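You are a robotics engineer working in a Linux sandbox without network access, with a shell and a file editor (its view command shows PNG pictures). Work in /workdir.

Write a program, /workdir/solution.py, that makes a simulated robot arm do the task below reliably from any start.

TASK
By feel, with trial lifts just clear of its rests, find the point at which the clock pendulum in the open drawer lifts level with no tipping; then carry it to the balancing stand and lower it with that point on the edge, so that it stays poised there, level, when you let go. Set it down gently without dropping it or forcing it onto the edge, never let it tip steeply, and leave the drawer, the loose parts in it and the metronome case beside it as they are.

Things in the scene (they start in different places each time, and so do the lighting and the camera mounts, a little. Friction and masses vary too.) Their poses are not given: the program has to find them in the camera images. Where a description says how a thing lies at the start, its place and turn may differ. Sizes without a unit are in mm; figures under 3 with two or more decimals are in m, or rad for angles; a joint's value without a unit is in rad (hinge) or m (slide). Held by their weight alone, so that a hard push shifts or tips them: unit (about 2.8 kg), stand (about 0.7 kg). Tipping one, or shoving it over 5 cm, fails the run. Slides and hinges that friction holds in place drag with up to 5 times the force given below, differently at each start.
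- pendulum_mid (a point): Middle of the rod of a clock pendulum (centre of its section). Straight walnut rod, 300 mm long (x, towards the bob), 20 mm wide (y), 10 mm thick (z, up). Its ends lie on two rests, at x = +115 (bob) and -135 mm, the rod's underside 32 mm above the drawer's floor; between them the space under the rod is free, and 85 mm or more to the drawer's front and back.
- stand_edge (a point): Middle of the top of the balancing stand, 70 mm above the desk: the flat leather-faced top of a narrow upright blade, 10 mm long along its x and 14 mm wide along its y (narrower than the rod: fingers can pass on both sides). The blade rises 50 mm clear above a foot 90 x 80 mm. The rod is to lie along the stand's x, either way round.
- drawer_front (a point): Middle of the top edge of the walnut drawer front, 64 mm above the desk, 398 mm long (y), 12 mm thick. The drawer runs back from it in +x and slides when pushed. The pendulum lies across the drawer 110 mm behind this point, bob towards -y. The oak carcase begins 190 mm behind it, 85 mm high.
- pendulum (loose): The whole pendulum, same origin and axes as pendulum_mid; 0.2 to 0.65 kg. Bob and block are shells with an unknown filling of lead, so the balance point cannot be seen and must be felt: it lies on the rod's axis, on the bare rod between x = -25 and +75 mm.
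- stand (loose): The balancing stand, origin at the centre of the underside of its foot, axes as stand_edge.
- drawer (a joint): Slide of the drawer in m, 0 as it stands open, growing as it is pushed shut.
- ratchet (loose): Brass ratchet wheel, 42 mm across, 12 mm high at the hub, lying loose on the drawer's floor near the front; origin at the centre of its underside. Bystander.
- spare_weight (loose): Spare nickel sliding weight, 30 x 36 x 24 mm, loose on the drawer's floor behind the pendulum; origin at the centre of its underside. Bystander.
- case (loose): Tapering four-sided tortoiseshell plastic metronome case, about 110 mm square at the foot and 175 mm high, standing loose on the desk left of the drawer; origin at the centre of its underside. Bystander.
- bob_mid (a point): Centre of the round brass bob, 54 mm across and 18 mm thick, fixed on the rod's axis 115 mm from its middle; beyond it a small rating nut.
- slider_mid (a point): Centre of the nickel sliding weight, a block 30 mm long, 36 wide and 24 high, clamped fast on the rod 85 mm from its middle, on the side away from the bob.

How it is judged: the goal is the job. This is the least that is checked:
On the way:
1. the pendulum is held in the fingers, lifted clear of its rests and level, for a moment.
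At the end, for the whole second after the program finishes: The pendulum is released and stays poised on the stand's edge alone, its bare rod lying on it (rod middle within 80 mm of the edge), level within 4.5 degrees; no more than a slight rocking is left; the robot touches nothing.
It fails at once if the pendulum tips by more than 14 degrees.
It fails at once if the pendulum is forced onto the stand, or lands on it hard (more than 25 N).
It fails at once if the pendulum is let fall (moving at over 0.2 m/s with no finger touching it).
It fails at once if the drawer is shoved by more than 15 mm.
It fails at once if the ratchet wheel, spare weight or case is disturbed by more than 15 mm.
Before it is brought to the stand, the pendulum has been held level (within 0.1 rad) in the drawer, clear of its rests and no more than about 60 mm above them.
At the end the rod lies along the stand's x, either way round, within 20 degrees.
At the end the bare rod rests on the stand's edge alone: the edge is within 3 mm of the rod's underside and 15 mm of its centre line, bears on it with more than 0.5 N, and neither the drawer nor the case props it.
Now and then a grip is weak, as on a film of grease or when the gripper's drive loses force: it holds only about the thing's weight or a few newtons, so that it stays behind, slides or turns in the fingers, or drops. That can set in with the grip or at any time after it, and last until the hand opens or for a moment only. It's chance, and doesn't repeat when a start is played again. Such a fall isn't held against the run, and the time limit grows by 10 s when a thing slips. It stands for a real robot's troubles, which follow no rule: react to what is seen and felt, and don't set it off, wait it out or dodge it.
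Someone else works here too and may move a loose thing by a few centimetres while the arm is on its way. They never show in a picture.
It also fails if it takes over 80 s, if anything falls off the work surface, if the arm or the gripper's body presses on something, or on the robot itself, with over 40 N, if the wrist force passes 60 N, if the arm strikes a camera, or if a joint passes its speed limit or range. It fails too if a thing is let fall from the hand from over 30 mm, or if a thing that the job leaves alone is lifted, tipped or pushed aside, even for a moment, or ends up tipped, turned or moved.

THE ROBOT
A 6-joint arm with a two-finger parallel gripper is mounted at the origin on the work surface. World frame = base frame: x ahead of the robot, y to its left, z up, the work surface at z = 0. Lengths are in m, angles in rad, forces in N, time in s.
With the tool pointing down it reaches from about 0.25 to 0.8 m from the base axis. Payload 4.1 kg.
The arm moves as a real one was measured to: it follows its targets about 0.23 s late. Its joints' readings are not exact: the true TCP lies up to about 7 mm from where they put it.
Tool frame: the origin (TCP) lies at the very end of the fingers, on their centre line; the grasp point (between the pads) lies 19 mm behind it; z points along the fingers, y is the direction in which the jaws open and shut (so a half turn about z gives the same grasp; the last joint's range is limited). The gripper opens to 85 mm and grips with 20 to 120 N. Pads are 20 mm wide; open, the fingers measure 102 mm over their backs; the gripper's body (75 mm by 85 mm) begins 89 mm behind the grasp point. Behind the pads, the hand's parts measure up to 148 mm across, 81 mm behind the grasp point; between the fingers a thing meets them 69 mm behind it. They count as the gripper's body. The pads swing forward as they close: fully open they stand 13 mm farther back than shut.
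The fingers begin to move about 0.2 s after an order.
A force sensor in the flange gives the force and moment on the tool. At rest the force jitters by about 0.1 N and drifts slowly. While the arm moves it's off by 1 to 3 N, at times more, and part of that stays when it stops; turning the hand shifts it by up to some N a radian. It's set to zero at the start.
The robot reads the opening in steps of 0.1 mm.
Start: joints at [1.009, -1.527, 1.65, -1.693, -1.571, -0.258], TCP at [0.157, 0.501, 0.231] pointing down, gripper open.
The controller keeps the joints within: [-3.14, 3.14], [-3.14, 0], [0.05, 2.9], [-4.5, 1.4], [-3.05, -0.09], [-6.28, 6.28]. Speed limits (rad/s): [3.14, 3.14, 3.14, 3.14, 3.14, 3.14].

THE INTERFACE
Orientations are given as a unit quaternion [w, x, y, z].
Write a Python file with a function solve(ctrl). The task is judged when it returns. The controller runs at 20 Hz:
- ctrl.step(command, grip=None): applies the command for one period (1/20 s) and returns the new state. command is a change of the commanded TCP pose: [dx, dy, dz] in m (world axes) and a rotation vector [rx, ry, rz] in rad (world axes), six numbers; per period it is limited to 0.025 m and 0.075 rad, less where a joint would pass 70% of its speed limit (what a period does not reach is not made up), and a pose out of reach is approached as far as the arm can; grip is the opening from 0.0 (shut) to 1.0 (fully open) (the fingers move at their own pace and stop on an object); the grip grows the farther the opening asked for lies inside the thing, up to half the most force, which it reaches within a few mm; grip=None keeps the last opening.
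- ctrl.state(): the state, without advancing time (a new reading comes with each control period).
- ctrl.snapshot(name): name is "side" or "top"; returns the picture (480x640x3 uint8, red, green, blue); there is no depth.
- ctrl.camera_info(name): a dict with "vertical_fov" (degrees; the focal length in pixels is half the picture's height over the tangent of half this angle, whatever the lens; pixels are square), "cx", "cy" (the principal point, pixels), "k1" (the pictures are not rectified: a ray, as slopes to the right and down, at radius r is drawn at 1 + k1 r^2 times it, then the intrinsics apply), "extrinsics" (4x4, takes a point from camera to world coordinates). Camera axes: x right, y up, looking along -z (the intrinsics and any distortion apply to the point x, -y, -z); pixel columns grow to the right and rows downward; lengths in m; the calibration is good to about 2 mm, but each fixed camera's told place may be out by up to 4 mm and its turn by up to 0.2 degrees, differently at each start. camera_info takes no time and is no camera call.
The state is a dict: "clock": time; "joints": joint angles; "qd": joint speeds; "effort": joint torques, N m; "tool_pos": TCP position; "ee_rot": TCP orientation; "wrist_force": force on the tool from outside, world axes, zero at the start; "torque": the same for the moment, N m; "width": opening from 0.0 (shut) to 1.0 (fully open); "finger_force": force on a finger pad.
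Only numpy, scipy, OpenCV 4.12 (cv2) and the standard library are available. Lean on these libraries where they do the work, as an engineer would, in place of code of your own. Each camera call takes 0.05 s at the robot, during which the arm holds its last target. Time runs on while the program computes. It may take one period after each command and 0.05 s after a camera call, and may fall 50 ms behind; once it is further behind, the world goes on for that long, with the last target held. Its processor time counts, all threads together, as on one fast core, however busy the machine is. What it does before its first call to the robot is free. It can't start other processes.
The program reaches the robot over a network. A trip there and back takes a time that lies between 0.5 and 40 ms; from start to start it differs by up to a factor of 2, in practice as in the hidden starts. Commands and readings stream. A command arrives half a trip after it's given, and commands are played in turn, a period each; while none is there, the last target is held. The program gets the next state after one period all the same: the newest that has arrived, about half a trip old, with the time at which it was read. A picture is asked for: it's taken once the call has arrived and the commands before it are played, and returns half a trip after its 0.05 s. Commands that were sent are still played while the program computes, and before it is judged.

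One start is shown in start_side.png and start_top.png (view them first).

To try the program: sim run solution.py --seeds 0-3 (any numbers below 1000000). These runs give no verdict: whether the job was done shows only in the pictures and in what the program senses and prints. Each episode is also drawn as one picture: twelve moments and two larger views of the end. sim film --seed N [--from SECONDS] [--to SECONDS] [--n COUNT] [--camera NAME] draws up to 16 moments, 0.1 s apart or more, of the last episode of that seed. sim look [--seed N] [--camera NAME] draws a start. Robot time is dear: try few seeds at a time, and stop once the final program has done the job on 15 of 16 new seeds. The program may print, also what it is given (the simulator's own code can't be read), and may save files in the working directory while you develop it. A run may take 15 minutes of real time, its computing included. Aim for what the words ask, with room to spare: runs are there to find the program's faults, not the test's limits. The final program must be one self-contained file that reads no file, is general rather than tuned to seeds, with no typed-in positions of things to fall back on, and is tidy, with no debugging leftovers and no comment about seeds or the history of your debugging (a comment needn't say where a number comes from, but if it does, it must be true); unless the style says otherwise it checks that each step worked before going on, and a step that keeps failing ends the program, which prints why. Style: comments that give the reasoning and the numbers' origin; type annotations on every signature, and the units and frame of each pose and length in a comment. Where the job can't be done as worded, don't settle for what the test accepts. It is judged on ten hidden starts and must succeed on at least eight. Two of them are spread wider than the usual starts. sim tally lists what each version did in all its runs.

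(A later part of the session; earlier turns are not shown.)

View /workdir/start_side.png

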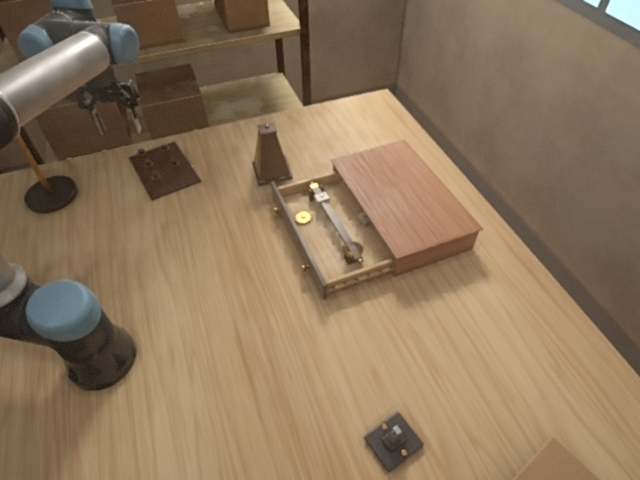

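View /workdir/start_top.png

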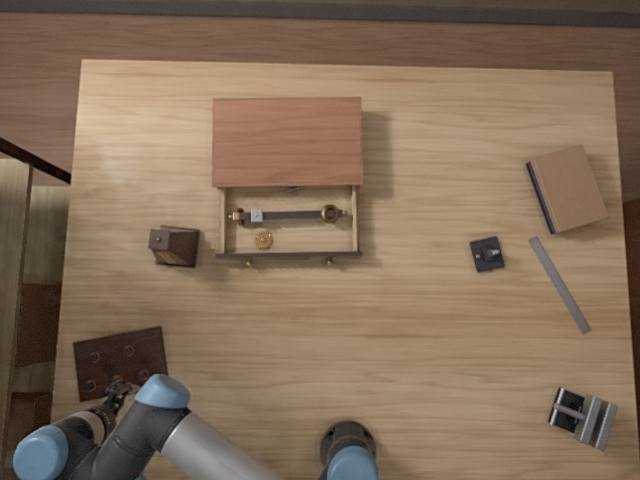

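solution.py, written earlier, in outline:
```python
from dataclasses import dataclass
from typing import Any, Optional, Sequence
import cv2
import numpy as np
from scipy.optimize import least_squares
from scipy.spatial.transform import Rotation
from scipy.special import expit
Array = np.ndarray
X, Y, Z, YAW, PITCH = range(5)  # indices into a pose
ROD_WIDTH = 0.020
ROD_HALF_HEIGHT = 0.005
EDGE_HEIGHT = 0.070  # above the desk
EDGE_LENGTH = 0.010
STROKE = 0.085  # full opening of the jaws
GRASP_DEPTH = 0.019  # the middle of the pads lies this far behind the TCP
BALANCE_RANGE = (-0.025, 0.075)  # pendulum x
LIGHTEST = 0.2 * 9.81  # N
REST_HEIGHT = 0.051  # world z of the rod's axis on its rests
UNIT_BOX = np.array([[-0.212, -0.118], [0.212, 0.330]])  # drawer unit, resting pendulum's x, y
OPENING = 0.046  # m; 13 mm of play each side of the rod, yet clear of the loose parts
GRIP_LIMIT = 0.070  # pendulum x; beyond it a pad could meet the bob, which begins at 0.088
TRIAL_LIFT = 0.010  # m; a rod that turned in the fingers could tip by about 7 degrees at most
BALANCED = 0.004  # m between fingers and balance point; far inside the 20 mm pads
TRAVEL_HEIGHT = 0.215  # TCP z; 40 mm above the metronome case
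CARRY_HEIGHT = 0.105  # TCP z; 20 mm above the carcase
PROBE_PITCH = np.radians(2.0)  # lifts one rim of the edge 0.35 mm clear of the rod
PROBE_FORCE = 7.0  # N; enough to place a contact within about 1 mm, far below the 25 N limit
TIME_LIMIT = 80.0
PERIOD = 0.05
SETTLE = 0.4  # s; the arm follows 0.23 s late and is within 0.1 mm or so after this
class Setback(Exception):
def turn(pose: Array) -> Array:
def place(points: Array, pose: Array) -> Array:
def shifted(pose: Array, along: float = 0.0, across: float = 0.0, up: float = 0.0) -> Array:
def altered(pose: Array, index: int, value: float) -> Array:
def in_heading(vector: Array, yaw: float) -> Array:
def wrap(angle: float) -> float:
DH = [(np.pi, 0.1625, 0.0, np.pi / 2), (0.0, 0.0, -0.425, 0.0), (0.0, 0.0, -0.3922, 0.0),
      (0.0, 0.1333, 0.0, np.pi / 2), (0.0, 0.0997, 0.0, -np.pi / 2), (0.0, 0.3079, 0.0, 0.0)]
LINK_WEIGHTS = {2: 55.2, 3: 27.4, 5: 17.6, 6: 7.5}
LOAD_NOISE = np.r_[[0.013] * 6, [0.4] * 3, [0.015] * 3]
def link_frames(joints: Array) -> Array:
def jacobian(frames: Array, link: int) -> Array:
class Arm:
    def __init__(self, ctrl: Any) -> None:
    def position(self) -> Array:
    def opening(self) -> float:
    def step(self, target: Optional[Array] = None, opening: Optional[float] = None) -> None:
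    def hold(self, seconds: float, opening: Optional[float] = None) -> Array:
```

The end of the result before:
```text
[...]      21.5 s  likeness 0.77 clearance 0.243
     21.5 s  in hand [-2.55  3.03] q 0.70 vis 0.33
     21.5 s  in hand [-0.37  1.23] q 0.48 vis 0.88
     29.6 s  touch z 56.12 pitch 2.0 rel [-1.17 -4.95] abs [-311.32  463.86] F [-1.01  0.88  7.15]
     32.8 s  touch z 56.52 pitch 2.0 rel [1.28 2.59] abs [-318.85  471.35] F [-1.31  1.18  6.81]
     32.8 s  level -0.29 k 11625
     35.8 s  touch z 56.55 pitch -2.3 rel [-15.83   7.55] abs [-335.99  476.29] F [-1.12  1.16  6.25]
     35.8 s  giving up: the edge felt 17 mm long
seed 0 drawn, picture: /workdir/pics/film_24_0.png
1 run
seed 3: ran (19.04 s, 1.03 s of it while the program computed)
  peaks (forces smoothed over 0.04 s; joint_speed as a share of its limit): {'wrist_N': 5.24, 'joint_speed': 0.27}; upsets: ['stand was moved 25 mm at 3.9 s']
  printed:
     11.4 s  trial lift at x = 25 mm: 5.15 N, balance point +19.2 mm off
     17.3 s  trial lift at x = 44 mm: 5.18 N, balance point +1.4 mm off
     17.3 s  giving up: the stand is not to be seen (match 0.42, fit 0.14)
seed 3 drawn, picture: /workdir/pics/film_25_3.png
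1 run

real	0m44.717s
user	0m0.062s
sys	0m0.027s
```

```bash
cd /workdir; cat > t6.py <<'E'
import pickle,sys,numpy as np
import solution as S
np.set_printoptions(precision=3,suppress=True,linewidth=220)
log,pics=pickle.load(open(f"logs/{sys.argv[1]}.pk","rb")); t0,t1,t2=map(float,sys.argv[2:5])
def ld(l):
    fr=S.link_frames(l["joints"]); g=sum(w*S.jacobian(fr,k)[2] for k,w in S.LINK_WEIGHTS.items())
    return fr,np.r_[g-l["effort"],l["wrist_force"],l["torque"]]
tare=np.mean([ld(l)[1] for l in log if t0<l["clock"]<t1],0)
for l in log:
    if t0<l["clock"]<t2:
        fr,x=ld(l); d=x-tare; W=np.linalg.solve(S.jacobian(fr,6).T,d[:6]); R=fr[6,:3,:3].T
        r=fr[6,:3,3]-fr[5,:3,3]
        print(f'{l["clock"]:.2f} {l["cmd"][2]*1e3:.2f} {l["tool_pos"][2]*1e3:.2f} w{l["width"]*85:.1f} ff{l["finger_force"]:.1f}',R@W[:3],R@W[3:],R@(W[3:]+np.cross(r,W[:3])),"|",R@d[6:9],R@d[9:])
E
python3 t6.py 0 30.6 31.1 35.9; python3 t6.py 0 6.9 7.4 9.6
```

```text
30.62 57.62 57.23 w16.8 ff60.1 [ 0.035 -0.061  0.031] [-0.01  -0.006 -0.02 ] [ 0.008  0.005 -0.02 ] | [0.038 0.189 0.067] [ 0.008  0.018 -0.002]
30.68 57.62 57.24 w16.8 ff60.1 [ 0.014 -0.061 -0.091] [-0.045 -0.017  0.009] [-0.026 -0.013  0.009] | [ 0.01  -0.032  0.085] [ 0.017  0.009 -0.009]
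30.73 57.62 57.24 w16.8 ff60.1 [-0.008 -0.056  0.015] [-0.015  0.003  0.012] [0.002 0.001 0.012] | [ 0.068 -0.081  0.018] [-0.005 -0.016  0.001]
30.77 57.62 57.24 w16.8 ff60.1 [-0.058  0.001  0.017] [-0.028  0.038  0.002] [-0.028  0.02   0.002] | [-0.163 -0.268  0.118] [ 0.002 -0.019 -0.004]
30.82 57.62 57.24 w16.8 ff60.1 [ 0.017 -0.023 -0.081] [-0.027 -0.022  0.013] [-0.02  -0.016  0.013] | [ 0.069 -0.082 -0.027] [-0.011 -0.01  -0.013]
30.88 57.62 57.24 w16.8 ff60.1 [-0.018 -0.069  0.08 ] [0.002 0.022 0.032] [0.023 0.016 0.032] | [-0.004 -0.069  0.039] [-0.001  0.003  0.005]
30.93 57.62 57.25 w16.8 ff60.1 [ 0.042  0.049 -0.003] [ 0.012 -0.02  -0.001] [-0.003 -0.007 -0.001] | [-0.089  0.021 -0.178] [-0.002  0.003 -0.001]
30.98 57.62 57.24 w16.8 ff60.1 [-0.076  0.156  0.065] [ 0.084  0.046 -0.022] [ 0.036  0.023 -0.022] | [ 0.059  0.309 -0.091] [-0.008  0.01   0.013]
31.02 57.62 57.24 w16.8 ff60.1 [0.041 0.038 0.019] [ 0.012 -0.017 -0.009] [ 0.001 -0.005 -0.009] | [ 0.006 -0.083  0.086] [-0.012 -0.011 -0.006]
31.07 57.62 57.24 w16.8 ff60.1 [ 0.01   0.026 -0.052] [ 0.015 -0.028 -0.016] [ 0.007 -0.025 -0.016] | [ 0.007  0.094 -0.118] [0.011 0.014 0.017]
31.12 57.47 57.25 w16.8 ff60.1 [-0.025  0.01   0.051] [0.01  0.039 0.021] [0.008 0.031 0.021] | [-0.007  0.015 -0.229] [ 0.002  0.005 -0.014]
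31.18 57.32 57.24 w16.8 ff60.1 [-0.083  0.156 -0.122] [ 0.051  0.02  -0.035] [ 0.003 -0.005 -0.035] | [-0.262 -0.156  0.002] [0.002 0.002 0.01 ]
31.23 57.17 57.21 w16.8 ff60.1 [-0.172  0.008 -0.15 ] [-0.008  0.037  0.013] [-0.01  -0.016  0.013] | [-0.084 -0.14  -0.248] [-0.    -0.016 -0.002]
31.27 57.02 57.15 w16.8 ff60.1 [-0.015  0.01  -0.149] [ 0.011 -0.014  0.001] [ 0.008 -0.019  0.001] | [-0.168 -0.186  0.222] [ 0.02  -0.002  0.006]
31.32 56.87 57.06 w16.8 ff60.1 [-0.025 -0.023 -0.172] [-0.046 -0.028  0.027] [-0.038 -0.035  0.027] | [-0.084 -0.019  0.057] [ 0.008 -0.003  0.009]
31.38 56.72 56.96 w16.8 ff60.1 [-0.033 -0.003 -0.024] [-0.011  0.007  0.007] [-0.01  -0.003  0.007] | [ 0.006 -0.043  0.149] [0.006 0.017 0.005]
31.43 56.57 56.84 w16.8 ff60.1 [-0.041  0.02   0.047] [-0.008  0.041  0.011] [-0.014  0.028  0.011] | [0.155 0.03  0.   ] [0.007 0.004 0.011]
31.48 56.42 56.71 w16.8 ff60.1 [ 0.025  0.009 -0.165] [ 0.001 -0.01   0.002] [-0.002 -0.002  0.002] | [-0.217 -0.119 -0.718] [ 0.017 -0.009  0.001]
31.52 56.27 56.64 w16.8 ff60.2 [-0.535  0.195 -2.398] [ 0.006  0.009 -0.001] [-0.054 -0.156 -0.001] | [-0.558  0.101 -2.291] [-0.044 -0.164 -0.002]
31.57 56.64 56.60 w16.8 ff60.4 [-0.82   0.342 -3.775] [0.048 0.034 0.008] [-0.057 -0.218  0.008] | [-0.733  0.595 -4.027] [-0.087 -0.234  0.008]
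31.62 56.40 56.58 w16.8 ff60.5 [-1.087  0.35  -4.587] [-0.012  0.081  0.019] [-0.12  -0.254  0.019] | [-1.23   0.458 -5.081] [-0.118 -0.298  0.01 ]
31.68 56.40 56.57 w16.8 ff60.5 [-1.148  0.46  -5.042] [0.012 0.072 0.008] [-0.13  -0.282  0.008] | [-1.18   0.46  -5.157] [-0.129 -0.297 -0.011]
31.73 56.40 56.55 w16.8 ff60.6 [-1.231  0.522 -5.516] [ 0.032  0.039 -0.016] [-0.129 -0.34  -0.016] | [-1.122  0.49  -5.506] [-0.143 -0.33   0.004]
31.77 56.40 56.54 w16.8 ff60.6 [-1.301  0.504 -5.939] [-0.005  0.043  0.018] [-0.16  -0.357  0.018] | [-1.185  0.434 -6.303] [-0.155 -0.351  0.016]
31.82 56.40 56.53 w16.8 ff60.7 [-1.308  0.426 -6.185] [-0.039  0.047  0.014] [-0.17  -0.355  0.014] | [-1.473  0.045 -6.312] [-0.164 -0.37   0.002]
31.88 56.40 56.53 w16.8 ff60.7 [-1.315  0.521 -6.33 ] [-0.     0.045  0.002] [-0.161 -0.36   0.002] | [-1.365  0.361 -6.698] [-0.16  -0.386  0.017]
31.93 56.39 56.52 w16.8 ff60.7 [-1.465  0.601 -6.542] [ 0.025  0.058 -0.001] [-0.16  -0.393 -0.001] | [-1.603  0.575 -6.252] [-0.157 -0.417  0.012]
31.98 56.39 56.52 w16.8 ff60.7 [-1.43   0.514 -6.637] [-0.01   0.037  0.013] [-0.168 -0.403  0.013] | [-1.415  0.614 -6.799] [-0.168 -0.406  0.002]
32.02 56.39 56.52 w16.8 ff60.7 [-1.5    0.56  -6.712] [-0.021  0.057 -0.003] [-0.193 -0.405 -0.003] | [-1.582  0.566 -6.838] [-0.177 -0.433 -0.011]
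32.08 56.38 56.53 w16.8 ff60.7 [-1.499  0.545 -6.854] [-0.002  0.005  0.006] [-0.169 -0.456  0.006] | [-1.561  0.394 -7.084] [-0.182 -0.434 -0.022]
32.12 56.38 56.52 w16.8 ff60.7 [-1.567  0.604 -6.862] [-0.004  0.054  0.003] [-0.19  -0.429  0.003] | [-1.722  0.496 -7.259] [-0.194 -0.455  0.011]
32.17 56.38 56.51 w16.8 ff60.8 [-1.542  0.571 -6.926] [-0.003  0.022  0.029] [-0.178 -0.453  0.029] | [-1.593  0.652 -7.024] [-0.186 -0.454  0.023]
32.23 56.38 56.51 w16.8 ff60.8 [-1.667  0.661 -6.992] [0.002 0.052 0.025] [-0.202 -0.461  0.025] | [-1.769  0.616 -7.189] [-0.19  -0.461  0.01 ]
32.27 56.38 56.53 w16.8 ff60.8 [-1.614  0.609 -6.955] [-0.009  0.051  0.022] [-0.197 -0.446  0.022] | [-1.738  0.698 -6.999] [-0.188 -0.459  0.016]
32.33 56.38 56.51 w16.8 ff60.8 [-1.69   0.715 -7.041] [ 0.007  0.071 -0.023] [-0.213 -0.449 -0.023] | [-1.714  0.604 -7.227] [-0.213 -0.462 -0.003]
32.38 56.38 56.51 w16.8 ff60.8 [-1.644  0.667 -7.048] [0.037 0.03  0.009] [-0.168 -0.476  0.009] | [-1.698  0.697 -7.189] [-0.188 -0.476 -0.007]
32.42 56.38 56.52 w16.8 ff60.8 [-1.709  0.655 -7.041] [0.008 0.06  0.013] [-0.194 -0.466  0.013] | [-1.631  0.339 -7.232] [-0.189 -0.469 -0.009]
32.48 56.38 56.52 w16.8 ff60.8 [-1.655  0.615 -7.061] [-0.007  0.062  0.023] [-0.197 -0.448  0.023] | [-1.652  0.548 -7.416] [-0.197 -0.476  0.011]
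32.52 56.50 56.52 w16.8 ff60.8 [-1.646  0.714 -7.081] [ 0.002  0.04  -0.025] [-0.218 -0.467 -0.025] | [-1.73   0.312 -7.318] [-0.182 -0.472  0.022]
32.58 56.81 56.52 w16.8 ff60.8 [-1.627  0.708 -6.922] [ 0.051  0.048 -0.012] [-0.167 -0.453 -0.012] | [-1.577  0.458 -7.143] [-0.208 -0.449  0.018]
32.62 57.20 56.54 w16.8 ff60.7 [-1.471  0.631 -6.026] [0.01  0.139 0.011] [-0.184 -0.314  0.011] | [-1.442  0.557 -6.149] [-0.17  -0.355 -0.008]
32.67 57.59 56.58 w16.8 ff60.6 [-0.69   0.275 -4.243] [0.048 0.096 0.01 ] [-0.037 -0.116  0.01 ] | [-0.559  0.116 -4.616] [-0.083 -0.16   0.001]
32.73 57.90 56.64 w16.8 ff60.3 [ 0.264 -0.014 -1.97 ] [ 0.014  0.041 -0.005] [ 0.018  0.122 -0.005] | [ 0.264 -0.261 -2.55 ] [ 0.048  0.111 -0.014]
32.77 58.02 56.71 w16.8 ff60.1 [ 0.068  0.076 -0.045] [0.059 0.043 0.016] [0.036 0.063 0.016] | [-0.039 -0.128 -0.933] [ 0.004  0.038 -0.013]
32.83 58.02 56.83 w16.8 ff60.1 [-0.153  0.146  0.402] [0.049 0.061 0.012] [0.004 0.014 0.012] | [-0.003  0.073 -0.303] [-0.013 -0.026 -0.006]
32.88 58.02 57.02 w16.8 ff60.1 [-1.248  2.204  0.133] [ 0.795  0.392 -0.011] [ 0.116  0.008 -0.011] | [ 0.01   0.213 -0.091] [-0.007 -0.015 -0.003]
32.92 58.02 57.19 w16.8 ff60.1 [-3.456  5.989  0.351] [ 2.067  1.14  -0.123] [ 0.223  0.076 -0.123] | [-0.101  0.604 -0.228] [-0.018 -0.022  0.   ]
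32.98 58.02 57.31 w16.8 ff60.1 [-4.46   7.777  0.6  ] [ 2.666  1.523 -0.135] [ 0.272  0.15  -0.135] | [-0.25   0.46  -0.245] [-0.031 -0.013 -0.018]
33.02 58.02 57.41 w16.8 ff60.1 [-4.16   7.082  0.481] [ 2.433  1.388 -0.124] [ 0.252  0.107 -0.124] | [-0.35   0.25   0.162] [ 0.001 -0.008 -0.008]
33.08 58.02 57.44 w16.8 ff60.0 [-2.298  3.839  0.18 ] [ 1.312  0.748 -0.078] [ 0.13   0.041 -0.078] | [-0.194 -0.124 -0.026] [ 0.052 -0.001 -0.016]
33.12 58.02 57.48 w16.8 ff60.0 [ 0.837 -1.29  -0.362] [-0.439 -0.312  0.013] [-0.042 -0.054  0.013] | [-0.672 -0.128  0.405] [ 0.111 -0.009 -0.006]
33.17 58.02 57.50 w16.8 ff60.0 [ 2.871 -5.062 -0.727] [-1.737 -0.995  0.073] [-0.179 -0.111  0.073] | [-0.031 -0.721  0.186] [ 0.161 -0.     0.008]
33.23 58.02 57.52 w16.8 ff60.0 [ 3.012 -5.411 -0.704] [-1.836 -1.015  0.112] [-0.169 -0.088  0.112] | [-0.062 -0.771  0.637] [ 0.168  0.016 -0.002]
33.27 58.02 57.54 w16.8 ff60.0 [ 2.46  -4.427 -0.515] [-1.512 -0.813  0.066] [-0.149 -0.056  0.066] | [-0.092 -0.9    0.577] [ 0.182  0.017 -0.019]
33.33 58.02 57.57 w16.8 ff60.0 [ 1.859 -3.328 -0.441] [-1.115 -0.637  0.057] [-0.09  -0.065  0.057] | [-0.051 -0.483  0.614] [ 0.205 -0.008  0.002]
33.38 58.02 57.58 w16.8 ff60.0 [ 1.387 -2.348 -0.294] [-0.768 -0.453  0.017] [-0.045 -0.026  0.017] | [-0.318 -0.221  0.436] [ 0.218 -0.002 -0.02 ]
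33.42 58.02 57.61 w16.8 ff60.0 [ 0.899 -1.622 -0.135] [-0.516 -0.28   0.025] [-0.016 -0.003  0.025] | [-0.19  -0.159  0.367] [ 0.202  0.003 -0.001]
33.48 58.02 57.61 w16.8 ff60.0 [ 0.614 -1.027 -0.103] [-0.319 -0.194  0.004] [-0.003 -0.005  0.004] | [-0.208 -0.177  0.671] [ 0.224 -0.    -0.009]
33.52 58.02 57.62 w16.8 ff60.0 [ 0.471 -0.833  0.015] [-0.242 -0.132  0.042] [0.015 0.014 0.042] | [-0.387 -0.049  0.607] [ 0.229  0.001 -0.03 ]
33.58 58.02 57.63 w16.8 ff60.0 [ 0.35  -0.482 -0.018] [-0.125 -0.11   0.013] [ 0.024 -0.003  0.013] | [-0.359 -0.328  0.751] [ 0.219  0.008 -0.019]
33.62 58.02 57.64 w16.8 ff60.0 [ 0.209 -0.297  0.093] [-0.068 -0.032 -0.01 ] [ 0.024  0.033 -0.01 ] | [-0.684  0.013  0.785] [ 0.206  0.015 -0.026]
33.67 58.02 57.64 w16.8 ff60.0 [ 0.094 -0.134  0.078] [-0.009 -0.027  0.009] [0.032 0.002 0.009] | [-0.164 -0.169  0.628] [ 0.207 -0.014 -0.021]
33.73 58.02 57.64 w16.8 ff60.0 [ 0.163 -0.098 -0.041] [-0.016 -0.085 -0.004] [ 0.015 -0.035 -0.004] | [-0.376  0.081  0.418] [ 0.208  0.003 -0.008]
33.77 58.02 57.64 w16.8 ff60.0 [ 0.059 -0.077  0.125] [0.025 0.008 0.014] [0.049 0.026 0.014] | [-0.183 -0.186  0.68 ] [ 0.208 -0.006 -0.022]
33.83 58.02 57.65 w16.8 ff60.0 [0.011 0.013 0.12 ] [ 0.038  0.017 -0.   ] [ 0.034  0.021 -0.   ] | [-0.186 -0.135  0.671] [ 0.203 -0.012 -0.02 ]
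33.88 58.02 57.64 w16.8 ff60.0 [ 0.004 -0.001  0.129] [ 0.026  0.037 -0.001] [ 0.026  0.039 -0.001] | [-0.144  0.011  0.933] [ 0.201  0.009 -0.046]
33.92 58.02 57.64 w16.8 ff60.0 [0.04  0.002 0.11 ] [ 0.046  0.015 -0.014] [ 0.045  0.027 -0.014] | [-0.467 -0.047  0.501] [ 0.206  0.003 -0.024]
33.98 58.02 57.64 w16.8 ff60.0 [-0.015  0.029  0.08 ] [0.019 0.021 0.011] [0.01  0.016 0.011] | [-0.038  0.068  0.877] [ 0.217 -0.018 -0.027]
34.02 57.87 57.65 w16.8 ff60.0 [ 0.104 -0.045  0.078] [ 0.034 -0.033 -0.002] [ 0.048 -0.001 -0.002] | [-0.184  0.277  0.877] [ 0.209 -0.005 -0.031]
34.08 57.72 57.64 w16.8 ff60.0 [-0.022 -0.007 -0.085] [ 0.029 -0.005  0.013] [ 0.032 -0.011  0.013] | [-0.335  0.018  0.769] [0.225 0.004 0.002]
34.12 57.57 57.62 w16.8 ff60.0 [ 0.046 -0.078 -0.086] [ 0.003 -0.006  0.013] [0.027 0.008 0.013] | [-0.128  0.032  0.659] [ 0.215  0.006 -0.012]
34.17 57.42 57.56 w16.8 ff60.0 [-0.031  0.046 -0.043] [ 0.071 -0.003 -0.007] [ 0.057 -0.013 -0.007] | [-0.243  0.1    0.374] [ 0.222 -0.008 -0.014]
34.23 57.27 57.46 w16.8 ff60.0 [-0.04  0.09  0.03] [0.064 0.043 0.003] [0.037 0.03  0.003] | [-0.006 -0.     0.701] [ 0.203 -0.003 -0.029]
34.27 57.12 57.37 w16.8 ff60.0 [-0.048  0.004 -0.024] [ 0.06  -0.015  0.02 ] [ 0.059 -0.029  0.02 ] | [ 0.045 -0.054  0.642] [ 0.217 -0.    -0.012]
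34.33 56.97 57.24 w16.8 ff60.0 [-0.063  0.022  0.004] [ 0.071 -0.006  0.015] [ 0.064 -0.026  0.015] | [-0.239  0.052  0.915] [ 0.217 -0.005 -0.028]
34.38 56.82 57.11 w16.8 ff60.0 [-0.042  0.065 -0.016] [ 0.076 -0.016  0.001] [ 0.056 -0.029  0.001] | [-0.11  -0.169  0.7  ] [ 0.215 -0.01  -0.022]
34.42 56.67 56.97 w16.8 ff60.0 [ 0.02   0.022 -0.019] [ 0.049 -0.018 -0.036] [ 0.042 -0.012 -0.036] | [ 0.096 -0.007  0.778] [ 0.206  0.027 -0.028]
34.48 56.52 56.83 w16.8 ff60.0 [-0.122  0.081  0.078] [0.092 0.048 0.019] [0.067 0.01  0.019] | [-0.197 -0.058  0.636] [ 0.216  0.002 -0.025]
34.52 56.37 56.71 w16.8 ff60.1 [-0.312  0.254 -1.174] [0.058 0.03  0.029] [-0.02  -0.066  0.029] | [-0.533  0.187 -1.306] [ 0.163 -0.094 -0.024]
34.58 56.71 56.66 w16.8 ff60.3 [-0.517  0.354 -2.827] [ 0.069  0.015 -0.015] [-0.041 -0.144 -0.015] | [-0.355  0.335 -2.371] [ 0.125 -0.168 -0.022]
34.62 56.47 56.62 w16.8 ff60.4 [-0.754  0.419 -3.608] [0.096 0.065 0.007] [-0.033 -0.167  0.007] | [-0.935  0.495 -3.427] [ 0.107 -0.233 -0.011]
34.67 56.47 56.61 w16.8 ff60.4 [-0.804  0.421 -4.201] [0.042 0.021 0.021] [-0.087 -0.226  0.021] | [-1.029  0.388 -3.826] [ 0.083 -0.252 -0.034]
34.73 56.47 56.60 w16.8 ff60.5 [-1.027  0.542 -4.646] [0.074 0.061 0.01 ] [-0.093 -0.255  0.01 ] | [-1.139  0.35  -4.242] [ 0.091 -0.267 -0.013]
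34.77 56.47 56.58 w16.8 ff60.5 [-1.157  0.643 -5.001] [0.13  0.08  0.011] [-0.068 -0.276  0.011] | [-1.163  0.17  -4.944] [ 0.081 -0.31   0.005]
34.83 56.47 56.58 w16.8 ff60.6 [-1.099  0.549 -5.352] [0.071 0.037 0.012] [-0.098 -0.301  0.012] | [-1.242  0.564 -4.979] [ 0.065 -0.299  0.001]
34.88 56.47 56.57 w16.8 ff60.6 [-1.128  0.617 -5.567] [0.092 0.026 0.002] [-0.098 -0.321  0.002] | [-1.53   0.464 -5.586] [ 0.069 -0.331 -0.016]
34.92 56.46 56.56 w16.8 ff60.6 [-1.11   0.636 -5.64 ] [ 0.085  0.027 -0.008] [-0.111 -0.315 -0.008] | [-1.062  0.188 -5.387] [ 0.058 -0.333 -0.038]
34.98 56.45 56.55 w16.8 ff60.6 [-1.237  0.683 -5.776] [0.093 0.062 0.001] [-0.118 -0.319  0.001] | [-1.16   0.514 -5.37 ] [ 0.042 -0.356 -0.036]
35.02 56.44 56.55 w16.8 ff60.7 [-1.288  0.702 -5.926] [0.075 0.057 0.003] [-0.142 -0.339  0.003] | [-1.354  0.353 -5.587] [ 0.029 -0.349 -0.014]
35.08 56.43 56.56 w16.8 ff60.7 [-1.294  0.722 -6.112] [0.051 0.009 0.011] [-0.172 -0.39   0.011] | [-1.387  0.734 -5.784] [ 0.032 -0.379 -0.005]
35.12 56.43 56.54 w16.8 ff60.7 [-1.332  0.752 -6.104] [ 0.115  0.027 -0.009] [-0.116 -0.383 -0.009] | [-1.331  0.635 -5.581] [ 0.025 -0.393  0.004]
35.17 56.42 56.56 w16.8 ff60.7 [-1.381  0.825 -6.287] [ 0.082  0.032 -0.003] [-0.172 -0.393 -0.003] | [-1.327  0.571 -5.772] [ 0.016 -0.391 -0.028]
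35.23 56.41 56.55 w16.8 ff60.7 [-1.404  0.736 -6.365] [0.072 0.031 0.023] [-0.154 -0.401  0.023] | [-1.323  0.458 -5.892] [ 0.033 -0.374 -0.036]
35.27 56.41 56.55 w16.8 ff60.7 [-1.492  0.852 -6.36 ] [ 0.128  0.07  -0.01 ] [-0.134 -0.389 -0.01 ] | [-1.687  0.821 -5.981] [ 0.006 -0.407 -0.036]
35.33 56.40 56.54 w16.8 ff60.7 [-1.335  0.651 -6.487] [0.055 0.002 0.01 ] [-0.146 -0.409  0.01 ] | [-1.413  0.729 -6.16 ] [ 0.018 -0.401 -0.025]
35.38 56.40 56.54 w16.8 ff60.7 [-1.472  0.821 -6.497] [0.104 0.054 0.008] [-0.149 -0.399  0.008] | [-1.579  0.594 -6.034] [-0.013 -0.42  -0.034]
35.42 56.40 56.55 w16.8 ff60.7 [-1.538  0.882 -6.663] [ 0.097  0.026 -0.013] [-0.174 -0.448 -0.013] | [-1.383  0.829 -6.33 ] [ 0.006 -0.436  0.006]
35.48 56.40 56.54 w16.8 ff60.7 [-1.438  0.755 -6.59 ] [ 0.067  0.054 -0.002] [-0.166 -0.389 -0.002] | [-1.893  0.926 -6.021] [ 0.004 -0.447  0.016]
35.52 56.52 56.54 w16.8 ff60.7 [-1.572  0.885 -6.755] [ 0.082  0.054 -0.002] [-0.19  -0.43  -0.002] | [-1.57   0.761 -6.463] [ 0.006 -0.433  0.001]
35.58 56.83 56.54 w16.8 ff60.7 [-1.568  0.844 -6.583] [0.099 0.042 0.008] [-0.161 -0.441  0.008] | [-1.711  0.86  -6.337] [ 0.004 -0.425 -0.028]
35.62 57.22 56.56 w16.8 ff60.7 [-1.284  0.676 -5.757] [0.101 0.094 0.006] [-0.107 -0.302  0.006] | [-1.104  0.397 -5.813] [ 0.043 -0.352 -0.018]
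35.67 57.62 56.60 w16.8 ff60.6 [-0.701  0.35  -4.189] [0.105 0.08  0.009] [-0.002 -0.136  0.009] | [-0.458  0.203 -3.964] [ 0.157 -0.156 -0.011]
35.73 57.93 56.67 w16.8 ff60.3 [ 0.327 -0.165 -1.933] [0.071 0.018 0.001] [0.122 0.119 0.001] | [ 0.156 -0.663 -1.704] [ 0.274  0.092 -0.009]
35.77 58.05 56.75 w16.8 ff60.1 [ 0.14  -0.083 -0.038] [0.059 0.044 0.004] [0.085 0.087 0.004] | [-0.099 -0.264  0.311] [ 0.221  0.04  -0.011]
6.95 32.00 32.00 w45.9 ff0.0 [ 0.054 -0.008 -0.056] [-0.018 -0.035 -0.001] [-0.015 -0.018 -0.001] | [-0.072 -0.    -0.154] [ 0.006  0.018 -0.013]
7.00 32.00 32.01 w45.9 ff0.0 [ 0.048 -0.048  0.03 ] [-0.033 -0.012  0.004] [-0.018  0.003  0.004] | [-0.026 -0.23  -0.012] [-0.007 -0.001  0.004]
7.05 32.00 32.01 w45.9 ff0.0 [-0.013 -0.001  0.015] [-0.016 -0.001  0.005] [-0.016 -0.005  0.005] | [ 0.107  0.251 -0.097] [0.007 0.017 0.006]
7.10 32.00 32.01 w45.9 ff0.0 [-0.049  0.042  0.046] [ 0.025  0.035 -0.017] [ 0.012  0.02  -0.017] | [-0.003 -0.102  0.013] [-0.005 -0.012 -0.006]
7.15 32.00 32.00 w45.9 ff0.0 [-0.072  0.044  0.   ] [0.032 0.025 0.003] [0.019 0.002 0.003] | [-0.127  0.175  0.216] [-0.003 -0.006 -0.009]
7.20 32.00 32.00 w45.9 ff0.0 [-0.049  0.019 -0.012] [ 0.012  0.012 -0.   ] [ 0.006 -0.003 -0.   ] | [ 0.025 -0.044  0.124] [-0.001  0.004  0.005]
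7.25 32.00 32.01 w45.9 ff0.0 [-0.017  0.055  0.042] [-0.01   0.029 -0.019] [-0.027  0.023 -0.019] | [-0.12   0.164  0.12 ] [ 0.004 -0.012 -0.006]
7.30 32.00 32.01 w45.9 ff0.0 [ 0.085 -0.04  -0.054] [ 0.004 -0.047  0.008] [ 0.016 -0.02   0.008] | [0.056 0.029 0.007] [-0.005 -0.003  0.017]
7.35 32.00 32.00 w45.9 ff0.0 [ 0.012 -0.062 -0.011] [ 0.003 -0.005  0.016] [ 0.022 -0.002  0.016] | [ 0.16  -0.243 -0.217] [ 0.004 -0.005  0.003]
7.40 32.00 32.01 w45.9 ff0.0 [ 0.034 -0.024  0.031] [-0.02  -0.011  0.033] [-0.012 -0.     0.033] | [ 0.034  0.213 -0.072] [ 0.006  0.001 -0.015]
7.45 32.00 32.01 w45.2 ff0.0 [-0.034  0.014 -0.   ] [0.014 0.006 0.012] [ 0.01  -0.005  0.012] | [ 0.18   0.203 -0.144] [0.016 0.008 0.002]
7.50 32.00 31.99 w44.4 ff0.0 [-0.078  0.066  0.064] [0.015 0.05  0.004] [-0.005  0.026  0.004] | [ 0.08   0.351 -0.062] [0.016 0.01  0.028]
7.55 32.00 32.01 w43.7 ff0.0 [-0.026  0.034  0.058] [-0.002  0.023 -0.005] [-0.012  0.014 -0.005] | [-0.072  0.095 -0.21 ] [ 0.012 -0.007 -0.014]
7.60 32.00 32.01 w42.8 ff0.0 [-0.041  0.048  0.008] [ 0.016  0.012 -0.018] [ 0.001 -0.001 -0.018] | [-0.053  0.195 -0.098] [-0.01  -0.004  0.011]
7.65 32.00 32.01 w42.0 ff0.0 [-0.052 -0.022  0.07 ] [-0.016  0.026  0.013] [-0.009  0.011  0.013] | [ 0.067  0.231 -0.138] [0.013 0.    0.005]
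7.70 32.00 32.01 w41.3 ff0.0 [ 0.033  0.038 -0.022] [ 0.014 -0.019 -0.02 ] [ 0.003 -0.009 -0.02 ] | [-0.027  0.216 -0.103] [-0.003 -0.009  0.004]
7.75 32.00 32.01 w40.4 ff0.0 [ 0.056 -0.044 -0.055] [-0.006 -0.034  0.014] [ 0.008 -0.016  0.014] | [-0.063  0.065  0.174] [ 0.028 -0.007 -0.003]
7.80 32.00 32.00 w39.6 ff0.0 [0.012 0.03  0.058] [ 0.017  0.005 -0.003] [ 0.007  0.008 -0.003] | [ 0.228 -0.034  0.037] [0.005 0.019 0.002]
7.85 32.00 32.01 w38.9 ff0.0 [-0.075  0.018  0.046] [-0.     0.055  0.009] [-0.006  0.032  0.009] | [-0.042  0.18   0.144] [ 0.016 -0.009  0.006]
7.90 32.00 32.01 w38.0 ff0.0 [-0.009  0.044  0.033] [ 0.021  0.019 -0.02 ] [ 0.007  0.016 -0.02 ] | [-0.093  0.004  0.162] [-0.011  0.013 -0.005]
7.95 32.00 32.01 w37.3 ff0.0 [-0.013  0.035  0.041] [0.012 0.022 0.008] [0.001 0.018 0.008] | [0.18  0.007 0.059] [ 0.007 -0.004  0.006]
8.00 32.00 32.00 w36.5 ff0.0 [ 0.064 -0.001 -0.103] [ 0.022 -0.048  0.019] [ 0.022 -0.028  0.019] | [ 0.077 -0.061 -0.009] [-0.005 -0.01   0.014]
8.05 32.00 31.99 w35.6 ff0.0 [0.011 0.03  0.017] [ 0.013  0.008 -0.009] [ 0.004  0.012 -0.009] | [ 0.152 -0.141  0.202] [ 0.007 -0.003 -0.013]
8.10 32.00 32.00 w34.9 ff0.0 [ 0.032 -0.002  0.182] [ 0.015  0.06  -0.004] [ 0.015  0.07  -0.004] | [ 0.273 -0.228 -0.139] [ 0.019  0.006 -0.007]
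8.15 32.00 32.01 w34.1 ff0.0 [ 0.002 -0.011 -0.07 ] [ 0.01  -0.027  0.004] [ 0.014 -0.026  0.004] | [ 0.091 -0.131 -0.086] [ 0.001 -0.002  0.001]
8.20 32.00 32.00 w33.2 ff0.0 [-0.022 -0.012 -0.025] [ 0.001  0.002 -0.001] [ 0.005 -0.005 -0.001] | [0.209 0.171 0.09 ] [ 0.012  0.007 -0.015]
8.25 32.00 32.01 w32.5 ff0.0 [-0.107  0.099  0.04 ] [ 0.031  0.049 -0.018] [ 0.001  0.016 -0.018] | [ 0.08   0.204 -0.243] [-0.007  0.003  0.011]
8.30 32.00 32.00 w31.7 ff0.0 [-0.033 -0.025 -0.013] [-0.024  0.008  0.02 ] [-0.016 -0.002  0.02 ] | [0.27  0.035 0.222] [0.    0.002 0.006]
8.35 32.00 32.01 w30.8 ff0.0 [-0.052  0.017  0.059] [-0.     0.044 -0.002] [-0.005  0.028 -0.002] | [-0.044  0.158 -0.279] [ 0.013  0.007 -0.008]
8.40 32.00 32.01 w30.1 ff0.0 [-0.024 -0.016  0.059] [-0.     0.025  0.011] [0.005 0.017 0.011] | [0.079 0.273 0.115] [-0.009  0.005  0.007]
8.45 32.00 32.00 w29.3 ff0.0 [ 0.077 -0.    -0.098] [ 0.002 -0.054 -0.007] [ 0.002 -0.031 -0.007] | [ 0.18  -0.096 -0.238] [ 0.007 -0.002  0.004]
8.50 32.00 32.01 w28.4 ff0.0 [-0.028 -0.031 -0.043] [-0.002 -0.01   0.014] [ 0.007 -0.019  0.014] | [ 0.295 -0.05   0.059] [ 0.004 -0.009  0.01 ]
8.55 32.00 32.00 w27.7 ff0.0 [-0.065  0.043  0.033] [ 0.007  0.029 -0.001] [-0.006  0.009 -0.001] | [-0.137  0.07   0.13 ] [ 0.013 -0.009  0.016]
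8.60 32.00 32.00 w26.9 ff0.0 [-0.025 -0.003  0.06 ] [0.03  0.029 0.009] [0.031 0.021 0.009] | [ 0.041  0.079 -0.121] [ 0.016 -0.001 -0.008]
8.65 32.00 32.01 w26.0 ff0.0 [-0.013  0.028 -0.055] [ 0.011 -0.032 -0.002] [ 0.002 -0.036 -0.002] | [0.16  0.267 0.125] [-0.001 -0.006  0.014]
8.70 32.00 32.00 w25.3 ff0.0 [-0.077 -0.009  0.011] [0.01  0.042 0.011] [0.012 0.018 0.011] | [0.21  0.024 0.076] [0.002 0.001 0.01 ]
8.75 32.00 32.01 w24.5 ff0.0 [ 0.024  0.051 -0.107] [ 0.029 -0.038 -0.014] [ 0.014 -0.031 -0.014] | [-0.056  0.15   0.191] [ 0.01  -0.007  0.009]
8.80 32.00 32.01 w23.6 ff0.0 [-0.018 -0.073 -0.011] [-0.013 -0.006  0.005] [ 0.009 -0.012  0.005] | [ 0.117  0.192 -0.078] [ 0.007 -0.006  0.012]
8.85 32.00 32.01 w22.9 ff0.0 [ 0.067 -0.089 -0.06 ] [-0.049 -0.053  0.029] [-0.022 -0.033  0.029] | [0.178 0.098 0.1  ] [ 0.013 -0.007 -0.002]
8.90 32.00 32.00 w22.0 ff0.0 [-0.056 -0.046  0.015] [-0.004  0.026  0.024] [0.011 0.008 0.024] | [-0.133  0.094  0.127] [0.011 0.002 0.012]
8.95 32.00 32.01 w21.2 ff0.0 [-0.097  0.034 -0.011] [ 0.024  0.021 -0.017] [ 0.014 -0.009 -0.017] | [-0.112 -0.045 -0.083] [ 0.006 -0.008  0.004]
9.00 32.00 32.01 w20.5 ff0.0 [-0.015 -0.025  0.025] [0.003 0.02  0.015] [0.011 0.016 0.015] | [0.026 0.079 0.091] [-0.01   0.008  0.016]
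9.05 32.00 32.13 w16.7 ff61.5 [-2.587 -0.029 -6.817] [-0.125  0.027  0.011] [-0.116 -0.769  0.011] | [-2.252  0.63  -4.686] [-0.068 -0.69   0.015]
9.10 32.00 32.24 w16.7 ff61.8 [-1.786  0.294 -6.375] [-0.006  0.009  0.034] [-0.097 -0.541  0.034] | [-1.933  0.331 -5.65 ] [-0.099 -0.566  0.014]
9.15 32.00 32.28 w16.7 ff61.6 [-1.26   0.183 -3.76 ] [0.013 0.057 0.048] [-0.043 -0.331  0.048] | [-1.155  0.471 -3.682] [-0.073 -0.336  0.022]
9.20 32.00 32.27 w16.7 ff61.6 [-1.295  0.213 -4.067] [-0.002  0.055  0.032] [-0.068 -0.344  0.032] | [-1.278  0.409 -3.897] [-0.07  -0.353  0.041]
9.25 32.00 32.27 w16.7 ff61.6 [-1.419  0.323 -4.024] [0.056 0.092 0.024] [-0.043 -0.345  0.024] | [-1.324  0.36  -4.025] [-0.045 -0.346  0.024]
9.30 32.17 32.27 w16.7 ff61.6 [-1.304  0.232 -4.087] [0.006 0.038 0.024] [-0.065 -0.364  0.024] | [-1.176  0.469 -3.939] [-0.055 -0.338  0.023]
9.35 32.64 32.28 w16.7 ff61.6 [-1.236  0.164 -3.695] [-0.023  0.099  0.037] [-0.073 -0.281  0.037] | [-0.976  0.476 -3.667] [-0.059 -0.312  0.021]
9.40 33.35 32.31 w16.7 ff61.5 [-0.646  0.15  -2.583] [0.015 0.106 0.029] [-0.031 -0.092  0.029] | [-0.374  0.387 -2.76 ] [-0.035 -0.159  0.038]
9.45 34.26 32.40 w16.7 ff61.2 [ 0.775 -0.09   0.073] [0.02  0.078 0.009] [0.047 0.316 0.009] | [0.902 0.066 0.032] [0.021 0.256 0.002]
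9.50 35.30 32.48 w16.7 ff60.9 [ 0.56  -0.036  3.696] [ 0.028  0.024 -0.046] [ 0.039  0.196 -0.046] | [0.158 0.209 3.542] [ 0.011  0.13  -0.031]
9.55 36.42 32.69 w16.7 ff60.9 [0.093 0.019 5.153] [0.033 0.116 0.024] [0.027 0.145 0.024] | [0.149 0.259 4.156] [ 0.019  0.038 -0.015]
```

```bash
cd /workdir; cat > t7.py <<'E'
import pickle,sys,numpy as np
import solution as S
np.set_printoptions(precision=4,suppress=True,linewidth=220)
log,pics=pickle.load(open("logs/0.pk","rb"))
for l in log:
    if 33.3<l["clock"]<34.05 or 11.9<l["clock"]<13.4: print(f'{l["clock"]:.2f}',l["qd"]*1e3,l["effort"],f'{l["width"]*85:.2f} {l["finger_force"]:.1f}')
E
python3 t7.py
```

```text
11.95 [ -0.5214   9.5639   7.295  -17.6993   1.6657   0.3153] [ -0.0158 -36.2024 -21.1519  -2.9172  -0.1099   0.0029] 16.68 60.8
12.00 [ -0.7722   8.4468   8.0973 -18.2388   2.003    1.2146] [ -0.0068 -36.2187 -21.1653  -2.8868  -0.1049   0.0116] 16.68 60.8
12.05 [ -0.5749  10.5669   8.5568 -16.5902  -0.4222  -0.0048] [ -0.0151 -36.2308 -21.1523  -2.9315  -0.0839   0.0015] 16.68 60.8
12.10 [  0.801    9.1545   7.0705 -16.1377   0.2309   0.1795] [ -0.0008 -36.2347 -21.1215  -2.9062  -0.0741   0.0043] 16.68 60.8
12.15 [ -0.4701  10.7571   8.393  -17.2979   0.067   -0.0216] [ -0.0076 -36.2451 -21.1103  -2.9025  -0.0994   0.0038] 16.68 60.8
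12.20 [ -0.1188   9.1479   8.3109 -16.0448   0.4975  -0.2648] [  0.0098 -36.2654 -21.0896  -2.8745  -0.1046  -0.0156] 16.68 60.8
12.25 [ -0.3694   9.5479   8.9165 -18.2105  -0.2662   0.0173] [  0.0209 -36.271  -21.0917  -2.894   -0.0855   0.0131] 16.68 60.8
12.30 [ -1.0463   9.6421   8.5058 -18.1339  -0.3502  -0.4346] [ -0.0049 -36.2662 -21.0715  -2.9328  -0.0775   0.008 ] 16.68 60.8
12.35 [ -0.0338   9.9998   7.0847 -18.5525   0.0019  -0.8981] [ -0.0266 -36.289  -21.111   -2.905   -0.0804  -0.008 ] 16.68 60.8
12.40 [  0.3623   9.0256   8.3249 -19.1856   0.7003   1.0577] [  0.0023 -36.3066 -21.0646  -2.9246  -0.0743  -0.0033] 16.68 60.8
12.45 [  0.3618   9.8216   7.4225 -18.3467  -1.4501   0.0091] [ -0.0109 -36.2294 -20.9807  -2.9291  -0.0847  -0.0006] 16.68 60.8
12.50 [  0.3889   9.3472   7.334  -17.627   -0.3267  -1.384 ] [ -0.0407 -36.1286 -20.9185  -2.8816  -0.0689   0.0064] 16.68 60.8
12.55 [ -0.0806   6.0027   4.6536 -16.3486  -1.171   -0.4339] [ -0.0787 -36.0053 -20.8418  -2.8503  -0.0726  -0.0141] 16.68 61.0
12.60 [  0.6237   0.9847   2.239  -13.2343  -0.632    0.8619] [ -0.2203 -33.4412 -19.4189  -2.7133   0.0085  -0.0094] 16.68 61.3
12.65 [ 0.2491  0.9263  0.7389 -8.9155 -0.1473  0.5656] [ -0.2244 -32.8589 -19.1344  -2.7225   0.0223  -0.0293] 16.68 61.4
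12.70 [ 0.7735 -0.0222  3.297  -5.5424 -0.8106 -0.5644] [ -0.2201 -32.3902 -18.8871  -2.7077   0.0439  -0.0151] 16.68 61.5
12.75 [ 0.0248 -0.344   0.7935 -0.5303  0.1747 -0.011 ] [ -0.2108 -32.3471 -18.9024  -2.7041   0.0081  -0.0064] 16.68 61.5
12.80 [ 0.2643  0.5282  0.0293  1.0687  1.5654 -0.8807] [ -0.2132 -32.5198 -18.9248  -2.736    0.0094  -0.0319] 16.68 61.5
12.85 [-0.124  -1.4098 -1.1319  0.9033 -0.1073  0.5817] [ -0.1648 -32.8376 -19.0572  -2.6787   0.0066  -0.0011] 16.68 61.5
12.90 [-0.2493 -0.7038  0.8296  0.2766 -1.2032 -0.1532] [ -0.153  -33.1109 -19.1101  -2.6649  -0.0016  -0.0073] 16.68 61.4
12.95 [ 0.2128 -0.3944 -1.3398  1.5747  0.0352 -0.7779] [ -0.1378 -33.2948 -19.1218  -2.616   -0.032   -0.0297] 16.68 61.4
13.00 [-1.0428  0.1487 -0.2795  0.8744 -0.4861  0.1699] [ -0.1182 -33.3858 -19.1782  -2.6242  -0.0013  -0.0008] 16.68 61.3
13.05 [ 0.137   4.9372  2.2687  4.568   0.3433 -0.3617] [ -0.0005 -36.1607 -20.829   -2.8066  -0.0115   0.0076] 18.94 19.5
13.10 [ 0.2505 -2.5039 -3.7547 -4.7835  0.0576  0.3573] [ -0.0011 -33.8137 -19.2634  -2.52    -0.014    0.0175] 20.92 0.0
13.15 [-0.1118 -0.895  -2.1102 -0.293  -0.8329 -0.2361] [ -0.0092 -33.8597 -19.1456  -2.4894   0.0418   0.0015] 25.72 0.0
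13.20 [0.4943 0.4525 0.1173 0.4809 1.2083 0.1944] [ -0.006  -33.9348 -19.2773  -2.4892   0.0038  -0.0177] 31.52 0.0
13.25 [-0.0507  0.6406 -0.2744 -0.3935 -0.2494 -0.1059] [  0.0108 -33.9947 -19.2972  -2.5212   0.0166   0.0079] 31.94 0.0
13.30 [-2.517  -0.6392  1.3226 -0.9992  0.278  -4.0911] [ -0.3495 -34.0556 -19.1467  -2.4988   0.014   -0.0107] 31.94 0.0
13.35 [-13.8162  -5.5968   6.4283  -1.2719  -0.7261 -14.7666] [ -0.9777 -34.1997 -18.9333  -2.4941  -0.0333  -0.0445] 31.94 0.0
33.33 [ 39.9211  26.1358 -40.92    43.617  -69.0844  39.701 ] [ -0.9134 -36.0029 -21.1404  -2.9534   0.0101  -0.0537] 16.82 60.0
33.38 [ 26.6149  18.7135 -29.0435  31.5014 -50.1424  27.0689] [ -0.6467 -35.9099 -21.3105  -2.9122  -0.0245  -0.0139] 16.82 60.0
33.42 [ 18.4931  11.8976 -18.9906  19.9599 -33.5897  17.316 ] [ -0.4561 -35.842  -21.4894  -2.8927  -0.0474  -0.0225] 16.82 60.0
33.48 [ 11.3638   8.2449 -13.449   14.1687 -21.9578  13.0052] [ -0.2927 -35.7718 -21.5932  -2.8911  -0.0641  -0.0007] 16.82 60.0
33.52 [  7.7468   4.8988  -8.1204   8.4957 -13.6374   7.9133] [ -0.2091 -35.7824 -21.6601  -2.8762  -0.0754  -0.0389] 16.82 60.0
33.58 [  5.1997   3.0091  -4.5734   7.3691 -10.7662   6.3723] [ -0.1137 -35.7307 -21.7031  -2.8841  -0.0911  -0.0098] 16.82 60.0
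33.62 [ 2.6979  1.9053 -3.8479  5.7244 -5.7548  4.0776] [ -0.0958 -35.7223 -21.7582  -2.8625  -0.0789   0.0131] 16.82 60.0
33.67 [ 0.7005  1.4316 -2.1606  3.1535 -4.4823  2.617 ] [ -0.0375 -35.7054 -21.8077  -2.8851  -0.0994  -0.006 ] 16.82 60.0
33.73 [ 1.5483 -0.1951 -1.5809  1.9084 -2.6498  2.4758] [ -0.0112 -35.6931 -21.786   -2.9135  -0.0967   0.0065] 16.82 60.0
33.77 [ 0.5379  1.6713 -1.289   0.7144 -0.7269  0.2216] [ -0.0175 -35.6951 -21.8093  -2.8599  -0.1065  -0.0115] 16.82 60.0
33.83 [ 1.0175  0.5876  0.0918 -0.2478  0.9526  1.0073] [ -0.0058 -35.6866 -21.8332  -2.8704  -0.095    0.0032] 16.82 60.0
33.88 [ 0.3775  0.5698 -0.124  -0.0245 -0.5926  0.0464] [ -0.0157 -35.6798 -21.824   -2.8578  -0.081    0.0039] 16.82 60.0
33.92 [ 0.3115 -0.8728 -0.3838  0.0507 -0.8886  0.439 ] [ -0.015  -35.6801 -21.8134  -2.8598  -0.1025   0.0169] 16.82 60.0
33.98 [ 0.6481 -0.3634  1.4673 -0.9303 -0.0913 -0.0027] [  0.0035 -35.6731 -21.8347  -2.8793  -0.0747  -0.0078] 16.82 60.0
34.02 [ 1.1288 -0.5294 -0.4027  0.1172 -0.4066 -0.7676] [ -0.0038 -35.7036 -21.8092  -2.8812  -0.1159   0.005 ] 16.82 60.0
```

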